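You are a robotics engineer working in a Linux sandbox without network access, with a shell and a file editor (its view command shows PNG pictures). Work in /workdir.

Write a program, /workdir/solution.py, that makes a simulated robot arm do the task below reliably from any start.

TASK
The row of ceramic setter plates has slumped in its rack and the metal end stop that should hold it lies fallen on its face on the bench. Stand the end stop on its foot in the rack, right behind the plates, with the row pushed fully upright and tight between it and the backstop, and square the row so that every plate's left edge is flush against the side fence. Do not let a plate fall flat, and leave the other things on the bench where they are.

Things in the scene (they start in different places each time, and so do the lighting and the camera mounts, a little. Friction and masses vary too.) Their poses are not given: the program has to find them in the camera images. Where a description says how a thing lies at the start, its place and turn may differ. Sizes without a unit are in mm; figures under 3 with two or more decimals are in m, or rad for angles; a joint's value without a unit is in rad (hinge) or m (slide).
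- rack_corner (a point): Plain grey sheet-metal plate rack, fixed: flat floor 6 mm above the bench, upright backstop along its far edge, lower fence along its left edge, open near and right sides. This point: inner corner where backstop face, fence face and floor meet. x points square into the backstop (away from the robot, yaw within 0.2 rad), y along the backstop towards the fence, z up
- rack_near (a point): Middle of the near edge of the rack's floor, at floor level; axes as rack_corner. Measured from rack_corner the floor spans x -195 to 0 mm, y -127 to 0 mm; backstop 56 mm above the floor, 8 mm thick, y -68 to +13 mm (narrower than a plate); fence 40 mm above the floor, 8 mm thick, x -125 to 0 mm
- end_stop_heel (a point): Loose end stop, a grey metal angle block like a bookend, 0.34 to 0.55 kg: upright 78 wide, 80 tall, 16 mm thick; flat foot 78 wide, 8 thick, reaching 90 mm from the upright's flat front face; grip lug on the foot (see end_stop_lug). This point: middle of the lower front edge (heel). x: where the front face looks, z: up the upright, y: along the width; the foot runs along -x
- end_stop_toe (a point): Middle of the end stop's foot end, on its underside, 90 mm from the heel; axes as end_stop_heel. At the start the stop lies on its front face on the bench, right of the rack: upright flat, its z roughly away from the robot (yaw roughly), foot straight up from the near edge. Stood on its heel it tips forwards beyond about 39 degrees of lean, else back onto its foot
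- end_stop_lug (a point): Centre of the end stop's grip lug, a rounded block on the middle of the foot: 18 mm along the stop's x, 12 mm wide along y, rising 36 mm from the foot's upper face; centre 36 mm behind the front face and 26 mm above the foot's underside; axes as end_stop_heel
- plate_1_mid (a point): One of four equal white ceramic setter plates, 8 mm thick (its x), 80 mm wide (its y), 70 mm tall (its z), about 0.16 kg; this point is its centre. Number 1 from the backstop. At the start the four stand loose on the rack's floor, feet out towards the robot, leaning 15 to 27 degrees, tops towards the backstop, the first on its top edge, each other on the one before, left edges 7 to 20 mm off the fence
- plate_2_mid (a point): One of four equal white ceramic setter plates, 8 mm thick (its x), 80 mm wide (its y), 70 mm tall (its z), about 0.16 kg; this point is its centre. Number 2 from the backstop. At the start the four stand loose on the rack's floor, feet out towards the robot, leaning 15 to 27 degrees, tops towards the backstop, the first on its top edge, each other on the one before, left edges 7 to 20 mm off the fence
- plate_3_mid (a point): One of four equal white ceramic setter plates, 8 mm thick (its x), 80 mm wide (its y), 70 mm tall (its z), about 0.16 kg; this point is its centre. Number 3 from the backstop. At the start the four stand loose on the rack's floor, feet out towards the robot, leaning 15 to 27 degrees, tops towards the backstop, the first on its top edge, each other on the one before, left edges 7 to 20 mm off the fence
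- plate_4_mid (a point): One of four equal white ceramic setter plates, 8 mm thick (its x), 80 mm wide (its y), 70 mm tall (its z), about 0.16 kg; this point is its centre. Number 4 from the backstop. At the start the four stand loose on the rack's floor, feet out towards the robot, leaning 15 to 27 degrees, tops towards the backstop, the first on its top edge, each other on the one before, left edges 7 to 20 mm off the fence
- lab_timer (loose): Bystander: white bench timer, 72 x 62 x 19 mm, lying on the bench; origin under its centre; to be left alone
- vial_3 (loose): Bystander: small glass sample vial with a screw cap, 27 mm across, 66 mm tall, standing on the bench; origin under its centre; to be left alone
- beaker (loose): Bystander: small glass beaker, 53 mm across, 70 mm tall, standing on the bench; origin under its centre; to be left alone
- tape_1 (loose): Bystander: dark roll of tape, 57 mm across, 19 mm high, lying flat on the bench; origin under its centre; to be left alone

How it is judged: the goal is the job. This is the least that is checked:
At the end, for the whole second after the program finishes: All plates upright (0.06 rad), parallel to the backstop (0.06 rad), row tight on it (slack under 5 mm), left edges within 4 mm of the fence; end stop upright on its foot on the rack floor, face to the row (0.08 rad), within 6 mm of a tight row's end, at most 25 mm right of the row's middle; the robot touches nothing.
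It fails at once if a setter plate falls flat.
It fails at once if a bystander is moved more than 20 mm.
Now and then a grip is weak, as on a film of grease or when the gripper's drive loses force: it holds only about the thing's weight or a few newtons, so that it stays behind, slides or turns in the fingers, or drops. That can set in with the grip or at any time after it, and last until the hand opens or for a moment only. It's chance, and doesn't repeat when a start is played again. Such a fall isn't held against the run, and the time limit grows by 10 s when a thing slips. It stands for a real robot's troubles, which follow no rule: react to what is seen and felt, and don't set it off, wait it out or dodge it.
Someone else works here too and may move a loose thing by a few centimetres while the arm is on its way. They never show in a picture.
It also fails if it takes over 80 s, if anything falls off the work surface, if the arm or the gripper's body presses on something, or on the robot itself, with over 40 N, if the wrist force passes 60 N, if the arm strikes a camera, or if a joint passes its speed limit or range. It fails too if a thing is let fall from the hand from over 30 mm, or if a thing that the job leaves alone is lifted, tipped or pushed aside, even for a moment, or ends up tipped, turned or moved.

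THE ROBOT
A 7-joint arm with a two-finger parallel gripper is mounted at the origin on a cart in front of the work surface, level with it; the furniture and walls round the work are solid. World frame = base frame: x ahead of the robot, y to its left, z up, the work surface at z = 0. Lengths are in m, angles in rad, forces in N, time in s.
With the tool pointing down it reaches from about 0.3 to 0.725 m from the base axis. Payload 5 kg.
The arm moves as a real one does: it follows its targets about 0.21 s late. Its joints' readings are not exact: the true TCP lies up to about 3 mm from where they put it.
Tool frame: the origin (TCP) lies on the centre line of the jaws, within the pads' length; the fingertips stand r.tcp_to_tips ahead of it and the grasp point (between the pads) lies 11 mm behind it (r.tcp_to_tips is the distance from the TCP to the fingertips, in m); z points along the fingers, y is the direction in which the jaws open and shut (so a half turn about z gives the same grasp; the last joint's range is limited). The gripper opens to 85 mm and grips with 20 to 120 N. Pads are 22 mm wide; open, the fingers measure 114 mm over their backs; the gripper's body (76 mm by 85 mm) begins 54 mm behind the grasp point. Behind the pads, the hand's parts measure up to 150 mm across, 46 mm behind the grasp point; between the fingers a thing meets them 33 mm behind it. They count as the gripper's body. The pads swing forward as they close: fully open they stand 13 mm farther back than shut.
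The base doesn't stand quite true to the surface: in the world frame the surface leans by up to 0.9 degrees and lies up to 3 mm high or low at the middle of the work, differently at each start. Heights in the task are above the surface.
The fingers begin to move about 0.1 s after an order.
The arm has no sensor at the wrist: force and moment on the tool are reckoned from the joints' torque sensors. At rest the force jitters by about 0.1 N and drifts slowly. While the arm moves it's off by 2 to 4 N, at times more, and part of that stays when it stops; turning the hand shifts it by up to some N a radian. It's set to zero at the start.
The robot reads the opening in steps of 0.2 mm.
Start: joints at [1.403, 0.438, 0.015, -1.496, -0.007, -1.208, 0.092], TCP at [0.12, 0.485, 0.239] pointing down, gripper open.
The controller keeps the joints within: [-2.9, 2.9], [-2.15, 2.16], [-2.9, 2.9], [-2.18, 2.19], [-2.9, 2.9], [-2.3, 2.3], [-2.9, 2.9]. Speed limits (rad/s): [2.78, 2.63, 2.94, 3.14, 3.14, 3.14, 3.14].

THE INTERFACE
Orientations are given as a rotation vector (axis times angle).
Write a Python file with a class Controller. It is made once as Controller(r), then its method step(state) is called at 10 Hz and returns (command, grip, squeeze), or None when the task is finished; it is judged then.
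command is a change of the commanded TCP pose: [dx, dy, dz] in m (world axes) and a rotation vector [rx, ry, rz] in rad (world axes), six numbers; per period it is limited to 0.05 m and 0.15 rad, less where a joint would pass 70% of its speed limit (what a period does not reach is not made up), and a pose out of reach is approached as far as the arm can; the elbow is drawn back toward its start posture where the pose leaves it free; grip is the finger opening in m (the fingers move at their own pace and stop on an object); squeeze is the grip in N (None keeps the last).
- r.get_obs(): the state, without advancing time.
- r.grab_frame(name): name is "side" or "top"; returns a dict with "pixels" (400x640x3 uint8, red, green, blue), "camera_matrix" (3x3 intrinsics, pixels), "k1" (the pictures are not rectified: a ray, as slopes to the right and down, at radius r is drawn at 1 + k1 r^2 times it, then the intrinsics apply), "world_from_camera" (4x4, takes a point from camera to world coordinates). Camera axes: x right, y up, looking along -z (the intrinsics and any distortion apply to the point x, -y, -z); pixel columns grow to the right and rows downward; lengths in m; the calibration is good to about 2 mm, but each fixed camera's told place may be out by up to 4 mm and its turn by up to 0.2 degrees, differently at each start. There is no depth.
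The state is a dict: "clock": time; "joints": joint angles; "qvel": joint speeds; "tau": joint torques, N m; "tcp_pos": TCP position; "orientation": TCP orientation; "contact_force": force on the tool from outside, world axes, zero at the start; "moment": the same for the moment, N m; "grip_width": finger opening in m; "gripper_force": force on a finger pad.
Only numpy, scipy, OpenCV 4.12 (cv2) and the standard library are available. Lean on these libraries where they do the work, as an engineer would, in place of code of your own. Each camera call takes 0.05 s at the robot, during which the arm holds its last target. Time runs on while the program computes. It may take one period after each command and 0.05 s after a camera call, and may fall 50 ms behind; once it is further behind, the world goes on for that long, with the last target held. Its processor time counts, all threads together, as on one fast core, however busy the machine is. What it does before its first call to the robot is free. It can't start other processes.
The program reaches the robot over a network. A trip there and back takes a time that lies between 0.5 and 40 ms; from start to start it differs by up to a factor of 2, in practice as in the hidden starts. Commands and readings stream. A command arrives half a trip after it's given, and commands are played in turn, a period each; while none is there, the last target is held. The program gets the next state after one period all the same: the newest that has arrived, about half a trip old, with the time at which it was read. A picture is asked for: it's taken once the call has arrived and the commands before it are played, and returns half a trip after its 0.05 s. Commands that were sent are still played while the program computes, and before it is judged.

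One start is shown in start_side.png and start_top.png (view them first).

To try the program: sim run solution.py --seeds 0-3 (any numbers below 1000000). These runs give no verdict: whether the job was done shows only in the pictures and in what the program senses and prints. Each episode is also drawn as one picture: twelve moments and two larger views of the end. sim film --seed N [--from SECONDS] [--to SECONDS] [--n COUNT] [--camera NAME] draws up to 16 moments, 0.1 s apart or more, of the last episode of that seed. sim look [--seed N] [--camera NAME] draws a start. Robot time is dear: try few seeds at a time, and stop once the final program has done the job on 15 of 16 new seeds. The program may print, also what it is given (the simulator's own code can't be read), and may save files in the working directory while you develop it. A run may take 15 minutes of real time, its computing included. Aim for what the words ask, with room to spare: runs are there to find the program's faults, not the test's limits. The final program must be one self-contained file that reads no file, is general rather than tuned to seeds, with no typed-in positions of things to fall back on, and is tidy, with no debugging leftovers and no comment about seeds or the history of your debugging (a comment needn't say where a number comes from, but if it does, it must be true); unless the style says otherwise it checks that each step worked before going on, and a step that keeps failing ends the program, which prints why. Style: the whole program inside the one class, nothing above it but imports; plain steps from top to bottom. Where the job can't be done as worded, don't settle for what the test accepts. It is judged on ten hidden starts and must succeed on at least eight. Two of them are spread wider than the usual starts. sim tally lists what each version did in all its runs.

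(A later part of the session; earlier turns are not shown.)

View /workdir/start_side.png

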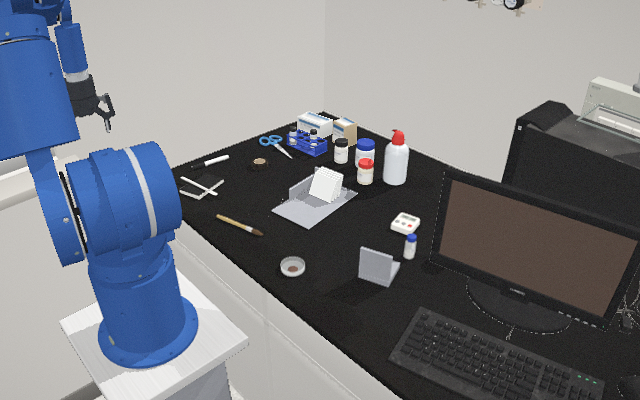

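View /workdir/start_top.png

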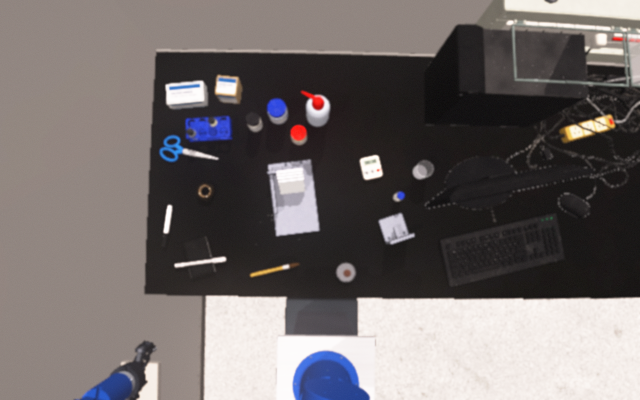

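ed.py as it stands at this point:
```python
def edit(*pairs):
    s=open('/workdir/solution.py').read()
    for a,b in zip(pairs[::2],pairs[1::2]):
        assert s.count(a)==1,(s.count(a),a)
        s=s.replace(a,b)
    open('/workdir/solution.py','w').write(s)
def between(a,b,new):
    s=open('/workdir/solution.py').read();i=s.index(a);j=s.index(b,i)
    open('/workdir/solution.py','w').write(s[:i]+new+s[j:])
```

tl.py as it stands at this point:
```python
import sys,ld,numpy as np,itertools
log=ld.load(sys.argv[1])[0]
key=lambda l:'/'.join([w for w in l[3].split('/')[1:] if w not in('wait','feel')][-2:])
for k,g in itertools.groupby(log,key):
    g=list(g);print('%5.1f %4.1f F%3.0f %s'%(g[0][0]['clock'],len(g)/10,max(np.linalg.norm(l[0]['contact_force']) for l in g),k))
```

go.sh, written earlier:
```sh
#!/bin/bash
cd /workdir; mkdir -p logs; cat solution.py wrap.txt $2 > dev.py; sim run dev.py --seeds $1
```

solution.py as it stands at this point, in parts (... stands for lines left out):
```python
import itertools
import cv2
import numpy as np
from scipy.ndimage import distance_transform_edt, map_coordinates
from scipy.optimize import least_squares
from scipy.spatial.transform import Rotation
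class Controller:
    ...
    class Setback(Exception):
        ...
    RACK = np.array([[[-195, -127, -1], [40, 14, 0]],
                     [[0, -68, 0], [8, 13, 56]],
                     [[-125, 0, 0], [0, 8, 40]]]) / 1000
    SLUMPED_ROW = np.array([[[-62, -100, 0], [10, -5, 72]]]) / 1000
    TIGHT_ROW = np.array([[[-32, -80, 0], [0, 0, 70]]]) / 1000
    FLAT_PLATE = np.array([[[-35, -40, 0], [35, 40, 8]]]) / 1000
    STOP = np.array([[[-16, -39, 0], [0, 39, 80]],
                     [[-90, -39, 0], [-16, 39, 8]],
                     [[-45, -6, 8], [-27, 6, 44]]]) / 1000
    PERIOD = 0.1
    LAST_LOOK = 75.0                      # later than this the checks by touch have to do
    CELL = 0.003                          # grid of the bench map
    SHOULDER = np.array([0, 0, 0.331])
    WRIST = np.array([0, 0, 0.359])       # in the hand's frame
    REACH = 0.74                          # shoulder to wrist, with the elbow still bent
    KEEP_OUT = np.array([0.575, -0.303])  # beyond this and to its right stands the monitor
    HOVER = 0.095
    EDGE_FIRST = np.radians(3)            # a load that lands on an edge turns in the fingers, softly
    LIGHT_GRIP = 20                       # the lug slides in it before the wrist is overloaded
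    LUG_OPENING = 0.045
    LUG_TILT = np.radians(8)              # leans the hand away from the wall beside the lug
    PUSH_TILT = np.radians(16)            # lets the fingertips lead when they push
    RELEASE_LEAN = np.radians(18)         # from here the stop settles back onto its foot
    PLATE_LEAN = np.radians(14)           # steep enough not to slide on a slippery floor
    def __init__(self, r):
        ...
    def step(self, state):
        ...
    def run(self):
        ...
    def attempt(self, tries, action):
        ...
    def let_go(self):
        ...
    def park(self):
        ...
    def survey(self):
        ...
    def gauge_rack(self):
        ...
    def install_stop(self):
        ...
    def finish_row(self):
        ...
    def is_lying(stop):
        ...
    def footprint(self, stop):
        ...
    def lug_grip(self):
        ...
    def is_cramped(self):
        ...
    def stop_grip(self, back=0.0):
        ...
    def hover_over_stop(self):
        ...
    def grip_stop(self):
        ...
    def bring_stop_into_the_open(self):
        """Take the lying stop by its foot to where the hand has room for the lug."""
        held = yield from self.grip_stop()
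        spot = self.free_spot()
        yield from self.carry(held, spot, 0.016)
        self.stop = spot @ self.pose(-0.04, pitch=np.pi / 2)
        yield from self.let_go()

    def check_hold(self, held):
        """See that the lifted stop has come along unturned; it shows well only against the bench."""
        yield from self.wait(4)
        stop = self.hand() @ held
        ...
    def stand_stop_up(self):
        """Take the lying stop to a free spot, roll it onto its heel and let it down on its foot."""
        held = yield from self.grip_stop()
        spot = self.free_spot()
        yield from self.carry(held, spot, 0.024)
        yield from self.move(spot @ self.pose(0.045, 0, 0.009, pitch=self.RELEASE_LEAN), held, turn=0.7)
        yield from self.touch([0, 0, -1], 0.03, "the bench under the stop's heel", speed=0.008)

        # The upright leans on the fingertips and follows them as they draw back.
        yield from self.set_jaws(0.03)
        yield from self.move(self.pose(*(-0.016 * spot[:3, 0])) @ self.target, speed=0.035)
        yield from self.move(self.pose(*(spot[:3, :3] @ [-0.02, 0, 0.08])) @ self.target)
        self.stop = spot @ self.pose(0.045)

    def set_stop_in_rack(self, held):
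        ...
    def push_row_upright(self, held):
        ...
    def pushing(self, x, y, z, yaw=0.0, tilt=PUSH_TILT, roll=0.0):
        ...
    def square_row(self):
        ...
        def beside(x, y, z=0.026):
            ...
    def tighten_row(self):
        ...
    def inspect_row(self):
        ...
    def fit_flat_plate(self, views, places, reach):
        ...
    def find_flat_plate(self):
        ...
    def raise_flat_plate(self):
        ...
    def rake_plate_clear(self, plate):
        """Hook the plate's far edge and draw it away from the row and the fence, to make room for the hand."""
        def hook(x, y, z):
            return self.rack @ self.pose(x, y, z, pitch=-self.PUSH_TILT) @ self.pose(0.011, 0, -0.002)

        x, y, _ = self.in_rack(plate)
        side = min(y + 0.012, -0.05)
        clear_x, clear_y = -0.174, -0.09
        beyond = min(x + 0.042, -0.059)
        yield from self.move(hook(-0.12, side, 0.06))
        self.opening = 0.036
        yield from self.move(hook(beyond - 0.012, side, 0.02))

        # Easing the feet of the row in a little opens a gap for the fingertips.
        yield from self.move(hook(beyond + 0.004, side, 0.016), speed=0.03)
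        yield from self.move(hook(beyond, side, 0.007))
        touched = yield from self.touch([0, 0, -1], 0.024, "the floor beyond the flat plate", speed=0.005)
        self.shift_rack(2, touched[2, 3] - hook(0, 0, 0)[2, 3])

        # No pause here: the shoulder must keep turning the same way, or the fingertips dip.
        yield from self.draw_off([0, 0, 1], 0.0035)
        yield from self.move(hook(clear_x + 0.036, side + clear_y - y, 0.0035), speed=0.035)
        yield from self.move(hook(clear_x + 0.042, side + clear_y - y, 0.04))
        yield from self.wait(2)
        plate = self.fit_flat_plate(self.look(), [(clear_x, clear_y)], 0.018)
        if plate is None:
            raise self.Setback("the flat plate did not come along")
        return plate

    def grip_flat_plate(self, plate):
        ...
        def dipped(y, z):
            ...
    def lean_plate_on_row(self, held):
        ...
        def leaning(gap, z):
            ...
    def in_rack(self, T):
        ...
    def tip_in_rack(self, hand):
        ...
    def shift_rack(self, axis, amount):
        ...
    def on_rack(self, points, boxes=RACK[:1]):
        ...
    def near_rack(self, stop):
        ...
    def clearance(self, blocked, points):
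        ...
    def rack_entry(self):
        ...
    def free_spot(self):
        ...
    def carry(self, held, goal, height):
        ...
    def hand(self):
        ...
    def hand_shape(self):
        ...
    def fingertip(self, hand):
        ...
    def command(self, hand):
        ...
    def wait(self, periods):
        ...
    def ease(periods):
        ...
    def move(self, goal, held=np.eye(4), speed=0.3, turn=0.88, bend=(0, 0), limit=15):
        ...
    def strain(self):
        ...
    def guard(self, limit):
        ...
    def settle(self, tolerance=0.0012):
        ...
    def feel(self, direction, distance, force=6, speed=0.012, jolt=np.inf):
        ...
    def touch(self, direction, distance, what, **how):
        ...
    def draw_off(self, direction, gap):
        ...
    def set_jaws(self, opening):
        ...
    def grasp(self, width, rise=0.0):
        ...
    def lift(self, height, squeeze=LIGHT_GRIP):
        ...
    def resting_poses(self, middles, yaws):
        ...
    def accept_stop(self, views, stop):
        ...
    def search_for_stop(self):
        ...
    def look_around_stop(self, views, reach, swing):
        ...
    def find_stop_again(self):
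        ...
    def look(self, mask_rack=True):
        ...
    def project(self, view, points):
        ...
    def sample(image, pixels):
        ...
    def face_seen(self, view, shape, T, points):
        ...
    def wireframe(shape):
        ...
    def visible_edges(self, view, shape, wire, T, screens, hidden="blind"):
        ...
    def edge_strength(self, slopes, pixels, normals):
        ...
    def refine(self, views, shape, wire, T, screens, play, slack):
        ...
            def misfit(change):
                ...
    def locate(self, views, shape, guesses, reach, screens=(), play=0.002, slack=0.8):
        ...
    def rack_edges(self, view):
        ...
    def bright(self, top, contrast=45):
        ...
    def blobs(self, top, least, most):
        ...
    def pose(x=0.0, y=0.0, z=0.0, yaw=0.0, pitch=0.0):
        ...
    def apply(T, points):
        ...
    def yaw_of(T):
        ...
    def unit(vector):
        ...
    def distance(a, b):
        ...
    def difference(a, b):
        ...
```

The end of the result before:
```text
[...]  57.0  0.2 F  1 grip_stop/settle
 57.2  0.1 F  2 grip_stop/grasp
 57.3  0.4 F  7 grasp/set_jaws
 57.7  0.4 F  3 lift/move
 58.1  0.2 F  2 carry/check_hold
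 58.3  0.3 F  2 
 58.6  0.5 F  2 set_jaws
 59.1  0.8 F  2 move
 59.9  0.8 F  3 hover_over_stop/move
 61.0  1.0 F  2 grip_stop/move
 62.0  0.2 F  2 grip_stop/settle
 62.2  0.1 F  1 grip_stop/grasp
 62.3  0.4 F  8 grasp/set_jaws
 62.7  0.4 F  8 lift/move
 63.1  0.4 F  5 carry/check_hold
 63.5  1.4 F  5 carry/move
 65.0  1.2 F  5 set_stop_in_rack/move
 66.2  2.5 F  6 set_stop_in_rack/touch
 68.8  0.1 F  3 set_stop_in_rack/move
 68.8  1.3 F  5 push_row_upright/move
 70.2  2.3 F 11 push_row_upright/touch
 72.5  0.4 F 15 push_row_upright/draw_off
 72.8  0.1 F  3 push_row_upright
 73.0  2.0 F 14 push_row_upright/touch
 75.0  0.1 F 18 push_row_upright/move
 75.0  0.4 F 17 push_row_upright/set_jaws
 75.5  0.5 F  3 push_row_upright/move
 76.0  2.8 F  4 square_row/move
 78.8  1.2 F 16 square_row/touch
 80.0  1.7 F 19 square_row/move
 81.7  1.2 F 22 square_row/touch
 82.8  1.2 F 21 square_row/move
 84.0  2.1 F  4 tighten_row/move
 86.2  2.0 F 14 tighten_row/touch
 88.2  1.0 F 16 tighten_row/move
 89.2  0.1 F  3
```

```bash
cd /workdir && cat lg.py; python3 lg.py 0.48782 5.8 8.6 1; python3 lg.py 0.48782 13 17.4 1; python3 lg.py 0.48782 44.3 46.8 2
```

```bash
cd /workdir && sim film --seed 309 --from 7.3 --to 8.2 --n 4 --camera side
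```

```text
import pickle,sys,numpy as np
from scipy.spatial.transform import Rotation as R
np.set_printoptions(precision=1,suppress=True,linewidth=220,floatmode='fixed')
log,fr,fits,rack,cl=__import__('ld').load(sys.argv[1]);I=np.linalg.inv(rack)
k=int(sys.argv[4]) if len(sys.argv)>4 else 1
for s,h,t,w in log[::k]:
    if float(sys.argv[2])<=s['clock']<=float(sys.argv[3]):
        print('%.2f'%s['clock'],(I@h)[:3,3]*1e3,'err',(I@t-I@h)[:3,3]*1e3,'%.3f'%R.from_matrix(t[:3,:3]@h[:3,:3].T).magnitude(),'F',I[:3,:3]@s['contact_force'],'w %.1f g %.0f'%(s['grip_width']*1e3,s['gripper_force']),' '.join('%.2f'%q for q in s['joints']) if len(sys.argv)>5 else '','/'.join(w.split('/')[-2:]))
5.82 [-142.6   -0.3   38.4] err [ -3.0 -13.0  19.9] 0.006 F [ 0.9  2.8 -0.6] w 5.9 g 0  gauge_rack/move
5.92 [-143.5   -4.5   47.7] err [  0.4 -11.4  10.9] 0.006 F [ 1.8  2.0 -1.1] w 5.9 g 0  rake_plate_clear/move
6.02 [-143.5   -8.1   55.2] err [  7.1 -15.2   4.2] 0.008 F [2.9 1.4 0.6] w 5.9 g 0  rake_plate_clear/move
6.12 [-143.3  -11.6   58.6] err [ 16.1 -21.6   1.9] 0.006 F [ 1.3  2.9 -1.5] w 5.9 g 0  rake_plate_clear/move
6.22 [-142.8  -20.3   58.8] err [ 24.8 -23.0   2.7] 0.004 F [ 1.1  2.3 -1.0] w 5.9 g 0  rake_plate_clear/move
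6.32 [-138.3  -30.4   58.9] err [ 26.9 -20.1   3.4] 0.010 F [ 0.4  3.0 -0.0] w 5.9 g 0  rake_plate_clear/move
6.42 [-129.8  -38.3   59.6] err [ 20.9 -14.9   2.9] 0.009 F [1.7 1.6 0.3] w 5.9 g 0  rake_plate_clear/move
6.52 [-121.9  -46.8   60.4] err [16.1 -6.5 -0.5] 0.010 F [ 2.1  2.4 -0.1] w 5.9 g 0  rake_plate_clear/move
6.62 [-115.7  -53.5   61.3] err [18.3  0.2 -8.7] 0.011 F [ 2.3  1.9 -0.3] w 5.9 g 0  rake_plate_clear/move
6.72 [-110.0  -54.8   62.4] err [ 24.1   1.6 -19.9] 0.008 F [ 0.3  2.4 -0.2] w 18.0 g 0  rake_plate_clear/move
6.82 [-103.0  -52.7   62.9] err [ 28.6  -0.5 -30.4] 0.009 F [2.3 0.9 2.3] w 33.0 g 0  rake_plate_clear/move
6.92 [-95.4 -51.4  56.7] err [ 29.4  -1.8 -31.5] 0.006 F [2.2 2.4 0.8] w 36.0 g 0  rake_plate_clear/move
7.02 [-87.1 -51.8  44.9] err [ 24.1  -1.4 -22.4] 0.002 F [1.2 2.0 0.2] w 36.0 g 0  rake_plate_clear/move
7.12 [-77.7 -52.8  33.3] err [ 15.8  -0.4 -11.0] 0.005 F [2.8 2.5 0.5] w 36.0 g 0  rake_plate_clear/move
7.22 [-70.9 -53.8  25.6] err [11.9  0.6 -4.1] 0.006 F [1.5 1.8 0.2] w 36.0 g 0  rake_plate_clear/move
7.32 [-66.5 -54.1  23.0] err [11.5  0.9 -2.4] 0.005 F [ 2.7  1.4 -1.2] w 36.0 g 0  rake_plate_clear/move
7.42 [-62.6 -53.4  23.4] err [11.6  0.2 -3.8] 0.001 F [1.0 1.1 1.0] w 36.0 g 0  rake_plate_clear/move
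7.52 [-57.6 -52.4  23.9] err [ 9.5 -0.8 -5.1] 0.006 F [ 0.3  1.8 -1.1] w 36.0 g 0  rake_plate_clear/move
7.62 [-52.3 -51.7  23.1] err [ 5.3 -1.5 -4.6] 0.010 F [1.4 2.8 1.4] w 36.0 g 0  rake_plate_clear/move
7.72 [-49.4 -52.0  21.2] err [ 1.3 -1.2 -4.9] 0.008 F [-0.6  2.6  1.7] w 36.0 g 1  rake_plate_clear/move
7.82 [-47.6 -52.7  19.9] err [-2.4 -0.5 -8.1] 0.005 F [-0.0  2.3  4.0] w 36.0 g 2  rake_plate_clear/move
7.92 [-46.8 -52.9  18.9] err [-2.8  1.0  7.4] 0.000 F [-3.9  4.3 14.4] w 36.0 g 6  move/guard
8.02 [-47.6 -52.8  17.2] err [-1.9  0.9  9.1] 0.003 F [-1.8  1.2  6.3] w 36.0 g 3  let_go/wait
8.12 [-47.6 -52.9  17.1] err [-1.9  1.0  9.2] 0.003 F [-1.5  1.4  4.4] w 36.0 g 3  let_go/wait
8.22 [-47.3 -52.8  18.8] err [-2.3  0.9  7.5] 0.003 F [ 1.6  2.0 -0.4] w 36.0 g 0  let_go/wait
8.32 [-47.0 -51.8  22.6] err [-3.7 -0.1  8.0] 0.002 F [ 1.9  4.3 -0.8] w 36.0 g 0  let_go/move
8.42 [-47.9 -50.5  25.2] err [-6.1 -1.4 17.2] 0.003 F [1.3 1.7 1.3] w 36.0 g 0  let_go/move
8.52 [-49.6 -49.4  27.1] err [-9.2 -2.5 32.4] 0.003 F [2.0 2.3 0.3] w 36.0 g 0  let_go/move
13.01 [-197.7   43.1  103.3] err [ 66.8 -73.0 -30.9] 0.241 F [1.6 1.1 0.1] w 36.0 g 0  rake_plate_clear/move
13.11 [-176.8   16.0   91.3] err [ 58.1 -58.7 -24.4] 0.199 F [2.7 1.6 0.1] w 36.0 g 0  rake_plate_clear/move
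13.21 [-156.2   -5.9   82.3] err [ 44.9 -44.7 -18.6] 0.152 F [ 1.1  0.7 -0.3] w 36.0 g 0  rake_plate_clear/move
13.31 [-139.6  -24.6   74.9] err [ 30.7 -28.7 -12.4] 0.101 F [2.8 1.9 0.1] w 36.0 g 0  rake_plate_clear/move
13.41 [-127.5  -39.3   69.4] err [ 21.7 -14.0  -9.5] 0.056 F [ 1.7  1.5 -0.7] w 36.0 g 0  rake_plate_clear/move
13.51 [-118.9  -48.6   66.1] err [ 21.5  -4.6 -13.6] 0.027 F [1.8 1.8 0.2] w 36.0 g 0  rake_plate_clear/move
13.61 [-111.9  -53.5   64.5] err [ 26.0   0.3 -22.0] 0.011 F [2.0 2.6 0.8] w 36.0 g 0  rake_plate_clear/move
13.71 [-104.9  -54.1   61.4] err [ 30.4   0.9 -28.9] 0.006 F [1.6 1.5 0.5] w 36.0 g 0  rake_plate_clear/move
13.81 [-96.0 -51.9  54.2] err [ 29.9  -1.3 -29.0] 0.004 F [1.2 1.1 1.2] w 36.0 g 0  rake_plate_clear/move
13.91 [-86.0 -51.0  43.9] err [ 23.0  -2.2 -21.4] 0.004 F [ 2.8  3.1 -0.2] w 36.0 g 0  rake_plate_clear/move
14.01 [-76.7 -52.1  33.5] err [ 14.8  -1.1 -11.2] 0.005 F [1.4 2.1 0.4] w 36.0 g 0  rake_plate_clear/move
14.11 [-70.0 -53.6  26.1] err [11.0  0.3 -4.6] 0.005 F [2.7 1.4 0.1] w 36.0 g 0  rake_plate_clear/move
14.21 [-66.0 -53.9  23.2] err [11.0  0.7 -2.7] 0.004 F [1.5 2.3 0.5] w 36.0 g 0  rake_plate_clear/move
14.31 [-62.2 -53.2  23.4] err [11.2 -0.0 -3.8] 0.002 F [1.8 2.8 0.6] w 36.0 g 0  rake_plate_clear/move
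14.41 [-57.1 -52.1  23.9] err [ 9.0 -1.1 -5.1] 0.007 F [ 1.7  1.3 -0.5] w 36.0 g 0  rake_plate_clear/move
14.51 [-51.8 -51.6  23.2] err [ 4.8 -1.7 -4.7] 0.011 F [2.0 2.9 1.3] w 36.0 g 0  rake_plate_clear/move
14.61 [-49.6 -52.1  21.2] err [ 1.6 -1.1 -4.9] 0.007 F [0.8 2.6 0.4] w 36.0 g 0  rake_plate_clear/move
14.71 [-48.0 -52.7  19.6] err [-2.0 -0.5 -7.8] 0.005 F [1.5 3.0 0.4] w 36.0 g 0  rake_plate_clear/move
14.81 [-47.5 -53.0  18.4] err [-3.4 -0.2 -8.9] 0.003 F [ 1.8  2.0 -0.2] w 36.0 g 0  rake_plate_clear/move
14.91 [-48.5 -52.9  16.5] err [-2.5 -0.3 -7.0] 0.001 F [2.2 2.4 0.1] w 36.0 g 0  feel/wait
15.01 [-47.8 -52.6  14.5] err [-3.1 -0.7 -5.0] 0.002 F [-2.1  2.0  8.6] w 36.0 g 3  feel/wait
15.11 [-48.9 -52.9  12.2] err [-2.1 -0.4 -3.2] 0.002 F [ 2.2  3.0 -0.6] w 36.0 g 0  feel/feel
15.21 [-49.7 -53.0  10.9] err [-1.2 -0.2 -2.4] 0.002 F [1.8 1.0 1.0] w 36.0 g 0  feel/feel
15.31 [-50.1 -53.1  10.4] err [-0.8 -0.1 -2.4] 0.002 F [2.9 2.2 1.0] w 36.0 g 0  feel/feel
15.41 [-50.2 -53.1  10.1] err [-0.7 -0.1 -2.5] 0.002 F [2.7 1.5 1.2] w 36.0 g 0  feel/feel
15.51 [-50.4 -53.0   9.4] err [-0.5 -0.2 -2.4] 0.002 F [2.6 2.3 0.8] w 36.0 g 0  feel/feel
15.61 [-50.6 -53.0   8.8] err [-0.3 -0.3 -2.2] 0.002 F [2.0 3.0 1.0] w 36.0 g 0  feel/feel
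15.71 [-50.8 -52.9   8.1] err [-0.2 -0.3 -2.1] 0.001 F [2.4 2.5 0.1] w 36.0 g 0  feel/feel
15.81 [-50.8 -52.8   7.6] err [-0.2 -0.4 -2.1] 0.001 F [ 2.5  2.3 -0.0] w 36.0 g 0  feel/feel
15.91 [-50.8 -52.7   7.1] err [-0.1 -0.5 -2.1] 0.002 F [2.5 2.4 0.1] w 36.0 g 0  feel/feel
16.01 [-50.9 -52.6   6.6] err [-0.1 -0.7 -2.1] 0.002 F [ 1.3  2.7 -0.2] w 36.0 g 0  feel/feel
16.11 [-50.9 -52.5   6.1] err [-0.1 -0.7 -2.1] 0.002 F [-0.1  3.1  0.6] w 36.0 g 1  feel/feel
16.21 [-51.0 -52.4   5.6] err [-0.0 -0.8 -2.1] 0.002 F [-2.3  3.0  3.5] w 36.0 g 1  feel/feel
16.31 [-51.0 -52.4   5.2] err [ 0.0 -0.8 -2.2] 0.002 F [-2.8  3.5  5.2] w 36.0 g 2  feel/feel
16.41 [-50.9 -52.5   4.7] err [-0.1 -0.7 -2.2] 0.002 F [-1.6  3.6  3.9] w 36.0 g 2  feel/feel
16.51 [-50.8 -52.8   4.2] err [-0.2 -0.4 -2.1] 0.001 F [-1.0  3.6  3.7] w 36.0 g 2  feel/feel
16.61 [-50.8 -53.0   3.6] err [-0.2 -0.2 -2.0] 0.001 F [-0.8  3.3  4.1] w 36.0 g 2  feel/feel
16.71 [-50.8 -53.1   3.1] err [-0.1 -0.2 -2.1] 0.001 F [-0.8  3.1  5.1] w 36.0 g 2  feel/feel
16.81 [-50.9 -53.1   2.6] err [-0.1 -0.1 -2.1] 0.001 F [-1.1  1.9  4.7] w 36.0 g 2  feel/feel
16.91 [-50.8 -53.0   2.1] err [-0.2 -0.2 -2.1] 0.001 F [-0.6  1.5  4.6] w 36.0 g 2  feel/feel
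17.01 [-50.8 -53.0   1.6] err [-0.2 -0.2 -2.1] 0.001 F [-0.8  1.3  5.2] w 36.0 g 2  feel/feel
17.11 [-50.8 -53.0   1.1] err [-0.2 -0.3  0.0] 0.002 F [-1.9  1.4  6.3] w 36.0 g 2  feel/feel
17.21 [-50.7 -53.0   0.8] err [-0.3 -0.2  7.8] 0.002 F [-4.0  3.0 15.0] w 36.0 g 6  rake_plate_clear/draw_off
17.31 [-50.7 -53.0   0.8] err [-0.3 -0.2  7.8] 0.002 F [-4.1  3.3 15.7] w 36.0 g 7  rake_plate_clear/draw_off
44.41 [-163.3 -370.6  119.7] err [-0.0  0.8  0.6] 0.139 F [ 5.2  2.2 -0.2] w 37.5 g 0  hover_over_stop/move
44.61 [-161.5 -376.1  126.6] err [ 0.7  6.5 -6.9] 0.120 F [3.9 1.8 1.6] w 44.9 g 0  hover_over_stop/move
44.81 [-162.1 -370.6  124.4] err [ 6.2  1.6 -5.9] 0.227 F [4.9 1.9 1.9] w 45.0 g 0  hover_over_stop/move
45.01 [-157.9 -368.2  123.3] err [ 8.7 -0.2 -6.4] 0.329 F [3.8 2.5 1.4] w 45.0 g 0  hover_over_stop/move
45.21 [-152.4 -367.7  122.2] err [10.7  0.1 -7.1] 0.396 F [3.9 2.2 1.2] w 45.0 g 0  hover_over_stop/move
45.41 [-145.4 -366.9  120.3] err [11.2  0.0 -7.1] 0.416 F [ 2.5  3.5 -0.2] w 45.0 g 0  hover_over_stop/move
45.61 [-137.9 -366.0  118.4] err [10.3 -0.2 -6.7] 0.386 F [ 3.6  1.1 -0.1] w 45.0 g 0  hover_over_stop/move
45.81 [-130.7 -365.1  116.6] err [ 8.1 -0.6 -6.1] 0.310 F [2.2 1.7 0.1] w 45.0 g 0  hover_over_stop/move
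46.01 [-124.8 -364.3  115.2] err [ 4.8 -1.1 -5.3] 0.197 F [2.0 2.6 0.7] w 45.0 g 0  hover_over_stop/move
46.21 [-121.5 -365.1  114.2] err [ 2.0 -1.9 -4.4] 0.078 F [ 0.9  2.3 -0.4] w 45.0 g 0  hover_over_stop/move
46.58 [-119.3 -365.3  111.2] err [-0.3 -3.4 -3.7] 0.008 F [0.4 1.9 1.7] w 45.0 g 0  grip_stop/move
46.77 [-118.1 -366.4  109.9] err [ -3.6  -3.5 -19.5] 0.005 F [ 1.8 -0.1  1.7] w 45.0 g 0  grip_stop/move
```

```text
picture: /workdir/pics/part_4_309.png
```

```bash
cd /workdir && python3 - <<'E'
from ed import *
edit('hook(beyond + 0.004, side, 0.016), speed=0.03)','hook(-0.055, side, 0.013), speed=0.03)')
E
./go.sh 333 | tee o.txt | cut -c1-170; T=$(grep -o 'logs/[0-9.]*[0-9]' o.txt | head -1 | cut -d/ -f2); python3 lg.py $T 6.5 11 1
```

```text
seed 333: ran (80.02 s, 0.92 s of it while the program computed)
  peaks (forces smoothed over 0.04 s; joint_speed as a share of its limit): {'wrist_N': 25.75, 'joint_speed': 0.62}
  printed:
      0.1   see STOP 0.89 [ 488.1 -271.2   -1.6] yaw 0.14 lying rack [-221.8 -427.    -7.6] 0.015
      0.1   see FLAT_PLATE 0.65 [557.9 114.4   6. ] yaw 0.11  rack [-106.1  -52.7    0. ] -0.009
    logs/0.46225.pkl
      6.4 feel [1.  0.1 0. ] after 15.7 tip [-121.3    4.    28. ] F [-0.5 -0.4  0.5  5.3  9.9 15.3]
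      6.4 shift x 3.7
     11.1 feel [ 0  0 -1] after 4.8 tip [-42.9 -50.    8.1] F [-1.3 -1.  -0.7 -0.7  7.4 13.4]
     11.1 shift z 2.2
     14.7   see FLAT_PLATE 0.81 [499.3  80.7   8.2] yaw 0.03  rack [-172.  -79.   -0.] -0.093
     21.1 feel [ 0  0 -1] None tip [-163.1  -69.8    1.5] F [ 0.5  0.2  0.3 -0.7  0.   0.4]
     26.7 feel [ 0  0 -1] after 3.6 tip [-24.  -58.   35.8] F [-0.1 -0.3 -0.6  4.3 10.4 20.3]
     28.3   see FLAT_PLATE 0.25 [516.7  91.1   8.2] yaw 0.62  rack [-153.4  -70.8   -0. ] 0.496
     30.2   see STOP 0.81 [ 491.8 -270.5    0.6] yaw 0.14 lying rack [-221.7 -426.8   -7.6] 0.015
     32.5   see STOP 0.83 [ 489.8 -272.4   20.4] yaw 0.14 lying rack [-223.9 -428.4   12.2] 0.020
     36.7 feel [ 0  0 -1] after 12.5 tip [-268.8 -434.6   66.5] F [-0.4 -0.7  0.   0.5  5.6 11.1]
     40.0   see STOP 0.87 [ 436.9 -279.1    0.6] yaw 0.42 lying rack [-277.2 -428.7   -7.6] 0.301
     42.9   see STOP 0.91 [ 438.5 -281.4   28.2] yaw 0.41 lying rack [-275.9 -431.2   20. ] 0.291
     47.3 feel [ 0  0 -1] after 10.7 tip [-207.5 -385.6   38. ] F [ 0.2  0.4 -0.3  3.7  7.7 12.1]
     50.1   see STOP 0.90 [ 512.4 -222.     0.8] yaw 0.50  rack [-195.4 -381.1   -7.5] 0.375
     53.0   see STOP 0.87 [ 513.8 -221.8   30.4] yaw 0.51  rack [-194.  -381.1   22.2] 0.391
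     58.5 feel [ 0  0 -1] after 4.6 tip [-112.1  -53.    27.5] F [-0.2 -0.6  0.3  1.6  3.4  3.7]
     62.3 feel [-0.1  1.   0. ] after 18.3 tip [-73.1 -34.7  28.5] F [-0.1 -1.   0.8  2.9 10.3 12.5]
     62.3 shift y 4.3
     64.5 feel [1.  0.1 0. ] after 10.9 tip [-62.3 -41.5  28.5] F [ 2.4  4.5  7.  13.  17.8 20.5]
     69.5 feel [-0.1  1.   0. ] after 6.0 tip [-25. -78.  26.] F [-0.1  1.4  5.4  8.  11.6 15. ]
     72.5 feel [-0.1  1.   0. ] after 6.1 tip [ -7.  -77.9  26. ] F [-0.8  3.4  6.2 10.2 14.2 17. ]
     77.7 feel [1.  0.1 0. ] after 5.0 tip [-48. -40.  27.] F [ 0.1  0.2  1.6  5.2  8.9 11.7]
    Done: the row is upright, tight and square, with the end stop behind it.
    maxF 25 at 21.9 raise_flat_plate/lean_plate_on_row/lift/move
    0.46225 q4 -1.98..-0.66 q6 -1.93..0.12 q7 -2.55..1.17
seed 333 drawn, picture: /workdir/pics/film_112_333.png
1 run
6.59 [-137.8   -1.0   21.4] err [-4.8  0.6  1.3] 0.006 F [1.0 3.7 0.9] w 5.9 g 0  gauge_rack/draw_off
6.69 [-143.6   -2.0   18.8] err [0.7 0.3 7.0] 0.010 F [-0.3  2.2  0.7] w 5.9 g 0  gauge_rack/move
6.79 [-145.8   -1.0   19.3] err [ 2.2 -4.2 14.4] 0.009 F [-1.4  3.6  0.1] w 5.9 g 0  gauge_rack/move
6.89 [-144.4   -0.0   22.0] err [-0.1 -9.5 21.6] 0.004 F [-0.6  1.8 -0.7] w 5.9 g 0  gauge_rack/move
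6.99 [-141.8    1.2   27.1] err [ -3.4 -14.2  24.5] 0.006 F [-0.4  3.5  0.9] w 5.9 g 0  gauge_rack/move
7.09 [-142.3    0.7   34.7] err [ -3.3 -15.0  20.0] 0.009 F [-0.5  3.4 -0.5] w 5.9 g 0  gauge_rack/move
7.19 [-143.0   -3.4   43.8] err [ -0.1 -13.7  11.2] 0.009 F [-2.1  3.6  0.4] w 5.9 g 0  rake_plate_clear/move
7.29 [-143.1   -9.2   51.5] err [  6.7 -15.2   4.2] 0.008 F [-0.5  2.9  0.6] w 5.9 g 0  rake_plate_clear/move
7.39 [-143.2  -13.8   55.0] err [ 16.0 -20.5   1.8] 0.006 F [-0.1  3.7  0.2] w 5.9 g 0  rake_plate_clear/move
7.49 [-144.0  -22.2   55.0] err [ 25.9 -22.1   2.9] 0.006 F [-2.7  2.7  1.4] w 5.9 g 0  rake_plate_clear/move
7.59 [-137.4  -30.5   57.2] err [ 26.1 -21.2   1.4] 0.008 F [-1.9  2.6  2.0] w 5.9 g 0  rake_plate_clear/move
7.69 [-126.5  -36.6   60.5] err [ 17.6 -17.8  -1.6] 0.007 F [-0.7  2.5  0.0] w 5.9 g 0  rake_plate_clear/move
7.79 [-118.0  -44.8   62.4] err [12.0 -9.6 -6.3] 0.010 F [0.1 1.9 1.0] w 5.9 g 0  rake_plate_clear/move
7.89 [-112.4  -51.8   62.2] err [ 14.5  -2.5 -13.3] 0.010 F [-0.1  1.6  1.6] w 5.9 g 0  rake_plate_clear/move
7.99 [-108.9  -54.5   60.0] err [ 22.0   0.2 -21.2] 0.007 F [-1.5  2.6  0.3] w 18.0 g 0  rake_plate_clear/move
8.09 [-104.1  -54.1   56.2] err [ 28.2  -0.2 -27.3] 0.004 F [-0.8  2.9  0.3] w 33.0 g 0  rake_plate_clear/move
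8.19 [-96.6 -53.2  49.4] err [ 28.7  -1.1 -27.8] 0.002 F [-0.6  2.7  0.1] w 36.0 g 0  rake_plate_clear/move
8.29 [-87.6 -53.0  39.6] err [ 22.6  -1.3 -20.7] 0.004 F [-1.1  2.6 -0.1] w 36.0 g 0  rake_plate_clear/move
8.39 [-79.3 -53.7  29.2] err [ 15.2  -0.6 -10.6] 0.007 F [1.3 1.9 0.0] w 36.0 g 0  rake_plate_clear/move
8.49 [-73.5 -54.6  21.6] err [11.6  0.2 -3.8] 0.009 F [-0.2  3.1  0.8] w 36.0 g 0  rake_plate_clear/move
8.59 [-69.0 -54.8  18.9] err [10.6  0.5 -2.2] 0.006 F [0.2 2.1 0.5] w 36.0 g 0  rake_plate_clear/move
8.69 [-65.4 -54.5  19.3] err [11.0  0.1 -3.9] 0.002 F [-0.6  2.1 -0.8] w 36.0 g 0  rake_plate_clear/move
8.79 [-60.9 -53.9  19.9] err [10.5 -0.5 -5.9] 0.004 F [-1.6  3.3  0.8] w 36.0 g 0  rake_plate_clear/move
8.89 [-56.0 -53.3  19.2] err [ 9.0 -1.0 -6.3] 0.008 F [-0.2  3.4 -0.9] w 36.0 g 0  rake_plate_clear/move
8.99 [-51.8 -53.4  17.3] err [ 7.1 -1.0 -5.2] 0.009 F [0.4 2.1 0.8] w 36.0 g 0  rake_plate_clear/move
9.09 [-49.3 -53.8  15.1] err [ 5.5 -0.6 -3.2] 0.005 F [-2.5  2.9  2.3] w 36.0 g 1  rake_plate_clear/move
9.19 [-46.8 -54.0  13.7] err [ 0.7 -0.3 -3.3] 0.003 F [-3.1  4.4  3.7] w 36.0 g 1  rake_plate_clear/move
9.29 [-45.0 -54.1  12.8] err [-5.6 -0.2 -5.5] 0.003 F [-5.0  3.3  6.1] w 36.0 g 2  rake_plate_clear/move
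9.39 [-44.8 -54.1  12.2] err [-8.1 -0.3 -6.3] 0.002 F [-3.4  2.6  3.7] w 36.0 g 1  rake_plate_clear/move
9.49 [-45.6 -54.2  11.7] err [-7.3 -0.1 -5.8] 0.001 F [-2.1  2.7  0.3] w 36.0 g 0  feel/wait
9.59 [-48.6 -55.0   9.1] err [-4.4  0.6 -3.2] 0.001 F [-0.8  2.1  0.6] w 36.0 g 0  feel/wait
9.69 [-52.2 -55.8   6.5] err [-0.8  1.5 -1.2] 0.003 F [-0.5  2.6 -1.2] w 36.0 g 0  feel/feel
9.79 [-52.5 -56.0   6.0] err [-0.4  1.6 -1.1] 0.002 F [-1.2  3.0  0.1] w 36.0 g 0  feel/feel
9.89 [-52.4 -55.3   5.9] err [-0.6  1.0 -1.5] 0.001 F [-1.0  2.7  1.0] w 36.0 g 0  feel/feel
9.99 [-52.6 -54.5   5.7] err [-0.4  0.2 -1.8] 0.001 F [-0.6  2.3  1.0] w 36.0 g 0  feel/feel
10.09 [-52.6 -54.1   5.6] err [-0.3 -0.3 -2.2] 0.001 F [-0.3  1.4  0.7] w 36.0 g 0  feel/feel
10.19 [-52.4 -54.0   5.6] err [-0.5 -0.3 -2.7] 0.002 F [-0.3  1.8  1.2] w 36.0 g 0  feel/feel
10.29 [-52.2 -54.0   5.5] err [-0.7 -0.4 -3.2] 0.003 F [-1.0  1.8  1.1] w 36.0 g 0  feel/feel
10.39 [-52.2 -54.0   5.3] err [-0.8 -0.4 -3.4] 0.004 F [-0.0  2.1  0.8] w 36.0 g 0  feel/feel
10.49 [-52.5 -54.1   4.1] err [-0.4 -0.2 -2.8] 0.003 F [0.4 1.1 0.2] w 36.0 g 0  feel/feel
10.59 [-52.9 -54.2   3.1] err [-0.0 -0.2 -2.2] 0.002 F [ 0.7  1.5 -0.5] w 36.0 g 0  feel/feel
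10.69 [-52.9 -54.5   2.5] err [-0.0  0.2 -2.2] 0.002 F [ 0.7  1.9 -0.2] w 36.0 g 0  feel/feel
10.79 [-52.8 -54.5   2.2] err [-0.1  0.1 -2.3] 0.002 F [0.8 2.4 0.1] w 36.0 g 0  feel/feel
10.89 [-52.8 -53.4   1.6] err [-0.1 -0.9 -2.2] 0.001 F [-1.4  3.1  0.0] w 36.0 g 0  feel/feel
10.99 [-52.7 -53.1   1.1] err [-0.2 -1.2  0.0] 0.002 F [-3.4  0.4  8.1] w 36.0 g 4  feel/feel
```

```bash
cd /workdir && python3 - <<'E'
from ed import *
edit('''        spot = self.free_spot()
        yield from self.carry(held, spot, 0.016)
        self.stop = spot @ self.pose(-0.04, pitch=np.pi / 2)
        yield from self.let_go()
''','''        spot = self.free_spot()
        spot[2, 3] = self.stop[2, 3]
        yield from self.carry(held, spot, 0.016)
        self.stop = spot @ self.pose(-0.04, pitch=np.pi / 2)
        yield from self.move(self.pose(z=-0.007) @ self.target @ self.pose(pitch=-self.EDGE_FIRST), speed=0.02)
        yield from self.touch([0, 0, -1], 0.02, "the bench under the end stop", speed=0.006, jolt=3.5)
        yield from self.set_jaws(0.03)
        yield from self.move(self.target @ self.pose(z=0.05))
''')
E
./go.sh 322 | tee o.txt | cut -c1-170; T=$(grep -o 'logs/[0-9.]*[0-9]' o.txt | head -1 | cut -d/ -f2); python3 tl.py $T | sed -n 22,50p
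```

```text
seed 322: ran (77.67 s, 1.34 s of it while the program computed)
  peaks (forces smoothed over 0.04 s; joint_speed as a share of its limit): {'wrist_N': 28.41, 'joint_speed': 0.6}
  printed:
      0.1   see STOP 0.86 [ 515.1 -239.     4.8] yaw 0.10 lying rack [-119.7 -415.6   -1.2] 0.202
      0.1   see FLAT_PLATE 0.93 [564.6 119.7   6. ] yaw -0.09  rack [-105.   -53.8   -0. ] 0.004
    logs/0.46000.pkl
      6.5 feel [ 1.  -0.1  0. ] after 13.4 tip [-123.6    4.    28. ] F [-0.5  1.1  0.5  4.9 10.2 15. ]
      6.5 shift x 1.4
     12.0 feel [ 0  0 -1] after 8.3 tip [-41.8 -50.    4.6] F [ 0.3 -0.1  0.1  4.9 15.2 21. ]
     12.0 shift z -1.3
     15.5   see FLAT_PLATE 0.92 [497.9  94.5   4.7] yaw -0.09  rack [-170.4  -85.2   -0. ] 0.004
     21.8 feel [ 0  0 -1] None tip [-162.4  -75.2    1.5] F [-0.5 -1.  -1.4 -1.2 -0.4  0.2]
     27.5 feel [ 0  0 -1] after 4.7 tip [-24.2 -58.   34.6] F [-0.9  0.2 -0.   0.6  8.6 13.5]
     29.1   see FLAT_PLATE 0.44 [553.5 124.8   4.7] yaw 0.04  rack [-117.9  -49.7    0. ] 0.132
     30.8   see STOP 0.82 [ 516.5 -239.     3.5] yaw 0.10 lying rack [-119.7 -415.4   -1.2] 0.199
     33.0   see STOP 0.93 [ 516.  -239.9   23.3] yaw 0.11 lying rack [-120.  -416.4   18.6] 0.206
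     35.7 feel [ 0  0 -1] after 5.1 tip [-167.8 -428.5   73.3] F [-0.6 -0.7 -0.5 -0.3  6.9 15.9]
     38.5   see STOP 0.91 [ 456.7 -242.6    3.5] yaw 0.51 lying rack [-178.8 -424.8   -1.2] 0.606
     41.3   see STOP 0.92 [ 459.1 -247.4   31.1] yaw 0.51 lying rack [-176.  -429.4   26.4] 0.608
     45.9 feel [ 0  0 -1] after 9.9 tip [-145.8 -311.9   45.2] F [-0.2  0.5 -0.4  3.6  9.5 14.7]
     48.7   see STOP 0.83 [ 508.6 -128.1    3.5] yaw 0.76  rack [-138.2 -305.8   -1.2] 0.853
     51.5   see STOP 0.87 [ 511.7 -128.    28.8] yaw 0.78  rack [-135.1 -305.4   24.1] 0.879
     56.6 feel [ 0  0 -1] after 7.6 tip [-112.1  -53.    24.5] F [-1.1 -0.5  1.8  2.7  4.3  2.8]
     60.6 feel [0.1 1.  0. ] after 19.7 tip [-73.1 -33.3  25.5] F [ 0.1 -0.3  0.5  5.1  8.9 11.5]
     60.6 shift y 5.7
     62.3 feel [ 1.  -0.1  0. ] after 7.7 tip [-65.4 -41.5  25.5] F [ 0.2 -0.5  3.   8.5 16.  20.7]
     67.3 feel [0.1 1.  0. ] after 6.1 tip [-25.  -77.9  26. ] F [-0.2 -0.4  5.3  8.8 13.7 17.2]
     70.2 feel [0.1 1.  0. ] after 6.1 tip [ -7.  -77.9  26. ] F [ 1.   0.2  5.4  9.9 13.9 16.8]
     75.4 feel [ 1.  -0.1  0. ] after 5.0 tip [-48. -40.  27.] F [ 0.1  0.8  1.7  4.4  8.3 10.6]
    Done: the row is upright, tight and square, with the end stop behind it.
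    maxF 25 at 22.6 raise_flat_plate/lean_plate_on_row/lift/move
    0.46000 q4 -1.98..-0.65 q6 -1.93..0.04 q7 -2.55..1.30
seed 322 drawn, picture: /workdir/pics/film_113_322.png
1 run
 26.2  1.3 F  8 lean_plate_on_row/touch
 27.5  0.3 F 13 lean_plate_on_row/set_jaws
 27.8  1.3 F  3 lean_plate_on_row/move
 29.1  1.7 F  4 hover_over_stop/move
 31.1  0.6 F  4 grip_stop/move
 31.6  0.2 F  4 grip_stop/settle
 31.9  0.1 F  2 grip_stop/grasp
 31.9  0.4 F  6 grasp/set_jaws
 32.4  0.3 F  6 lift/move
 32.6  0.4 F  7 carry/check_hold
 33.0  0.7 F  7 carry/move
 33.9  0.4 F  6 bring_stop_into_the_open/move
 34.3  1.4 F  6 bring_stop_into_the_open/touch
 35.7  0.4 F 12 bring_stop_into_the_open/set_jaws
 36.1  0.5 F  3 bring_stop_into_the_open/move
 36.6  2.1 F  4 hover_over_stop/move
 38.8  1.0 F  2 grip_stop/move
 39.8  0.2 F  2 grip_stop/settle
 40.0  0.1 F  2 grip_stop/grasp
 40.1  0.4 F  5 grasp/set_jaws
 40.5  0.4 F  6 lift/move
 40.9  0.4 F  5 carry/check_hold
 41.3  0.7 F  6 carry/move
 42.2  1.8 F  6 stand_stop_up/move
 44.0  1.9 F  7 stand_stop_up/touch
 45.9  0.4 F 12 stand_stop_up/set_jaws
 46.3  1.2 F  3 stand_stop_up/move
 47.5  1.4 F  3 hover_over_stop/move
 49.0  1.0 F  3 grip_stop/move
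```

View /workdir/pics/film_113_322.png

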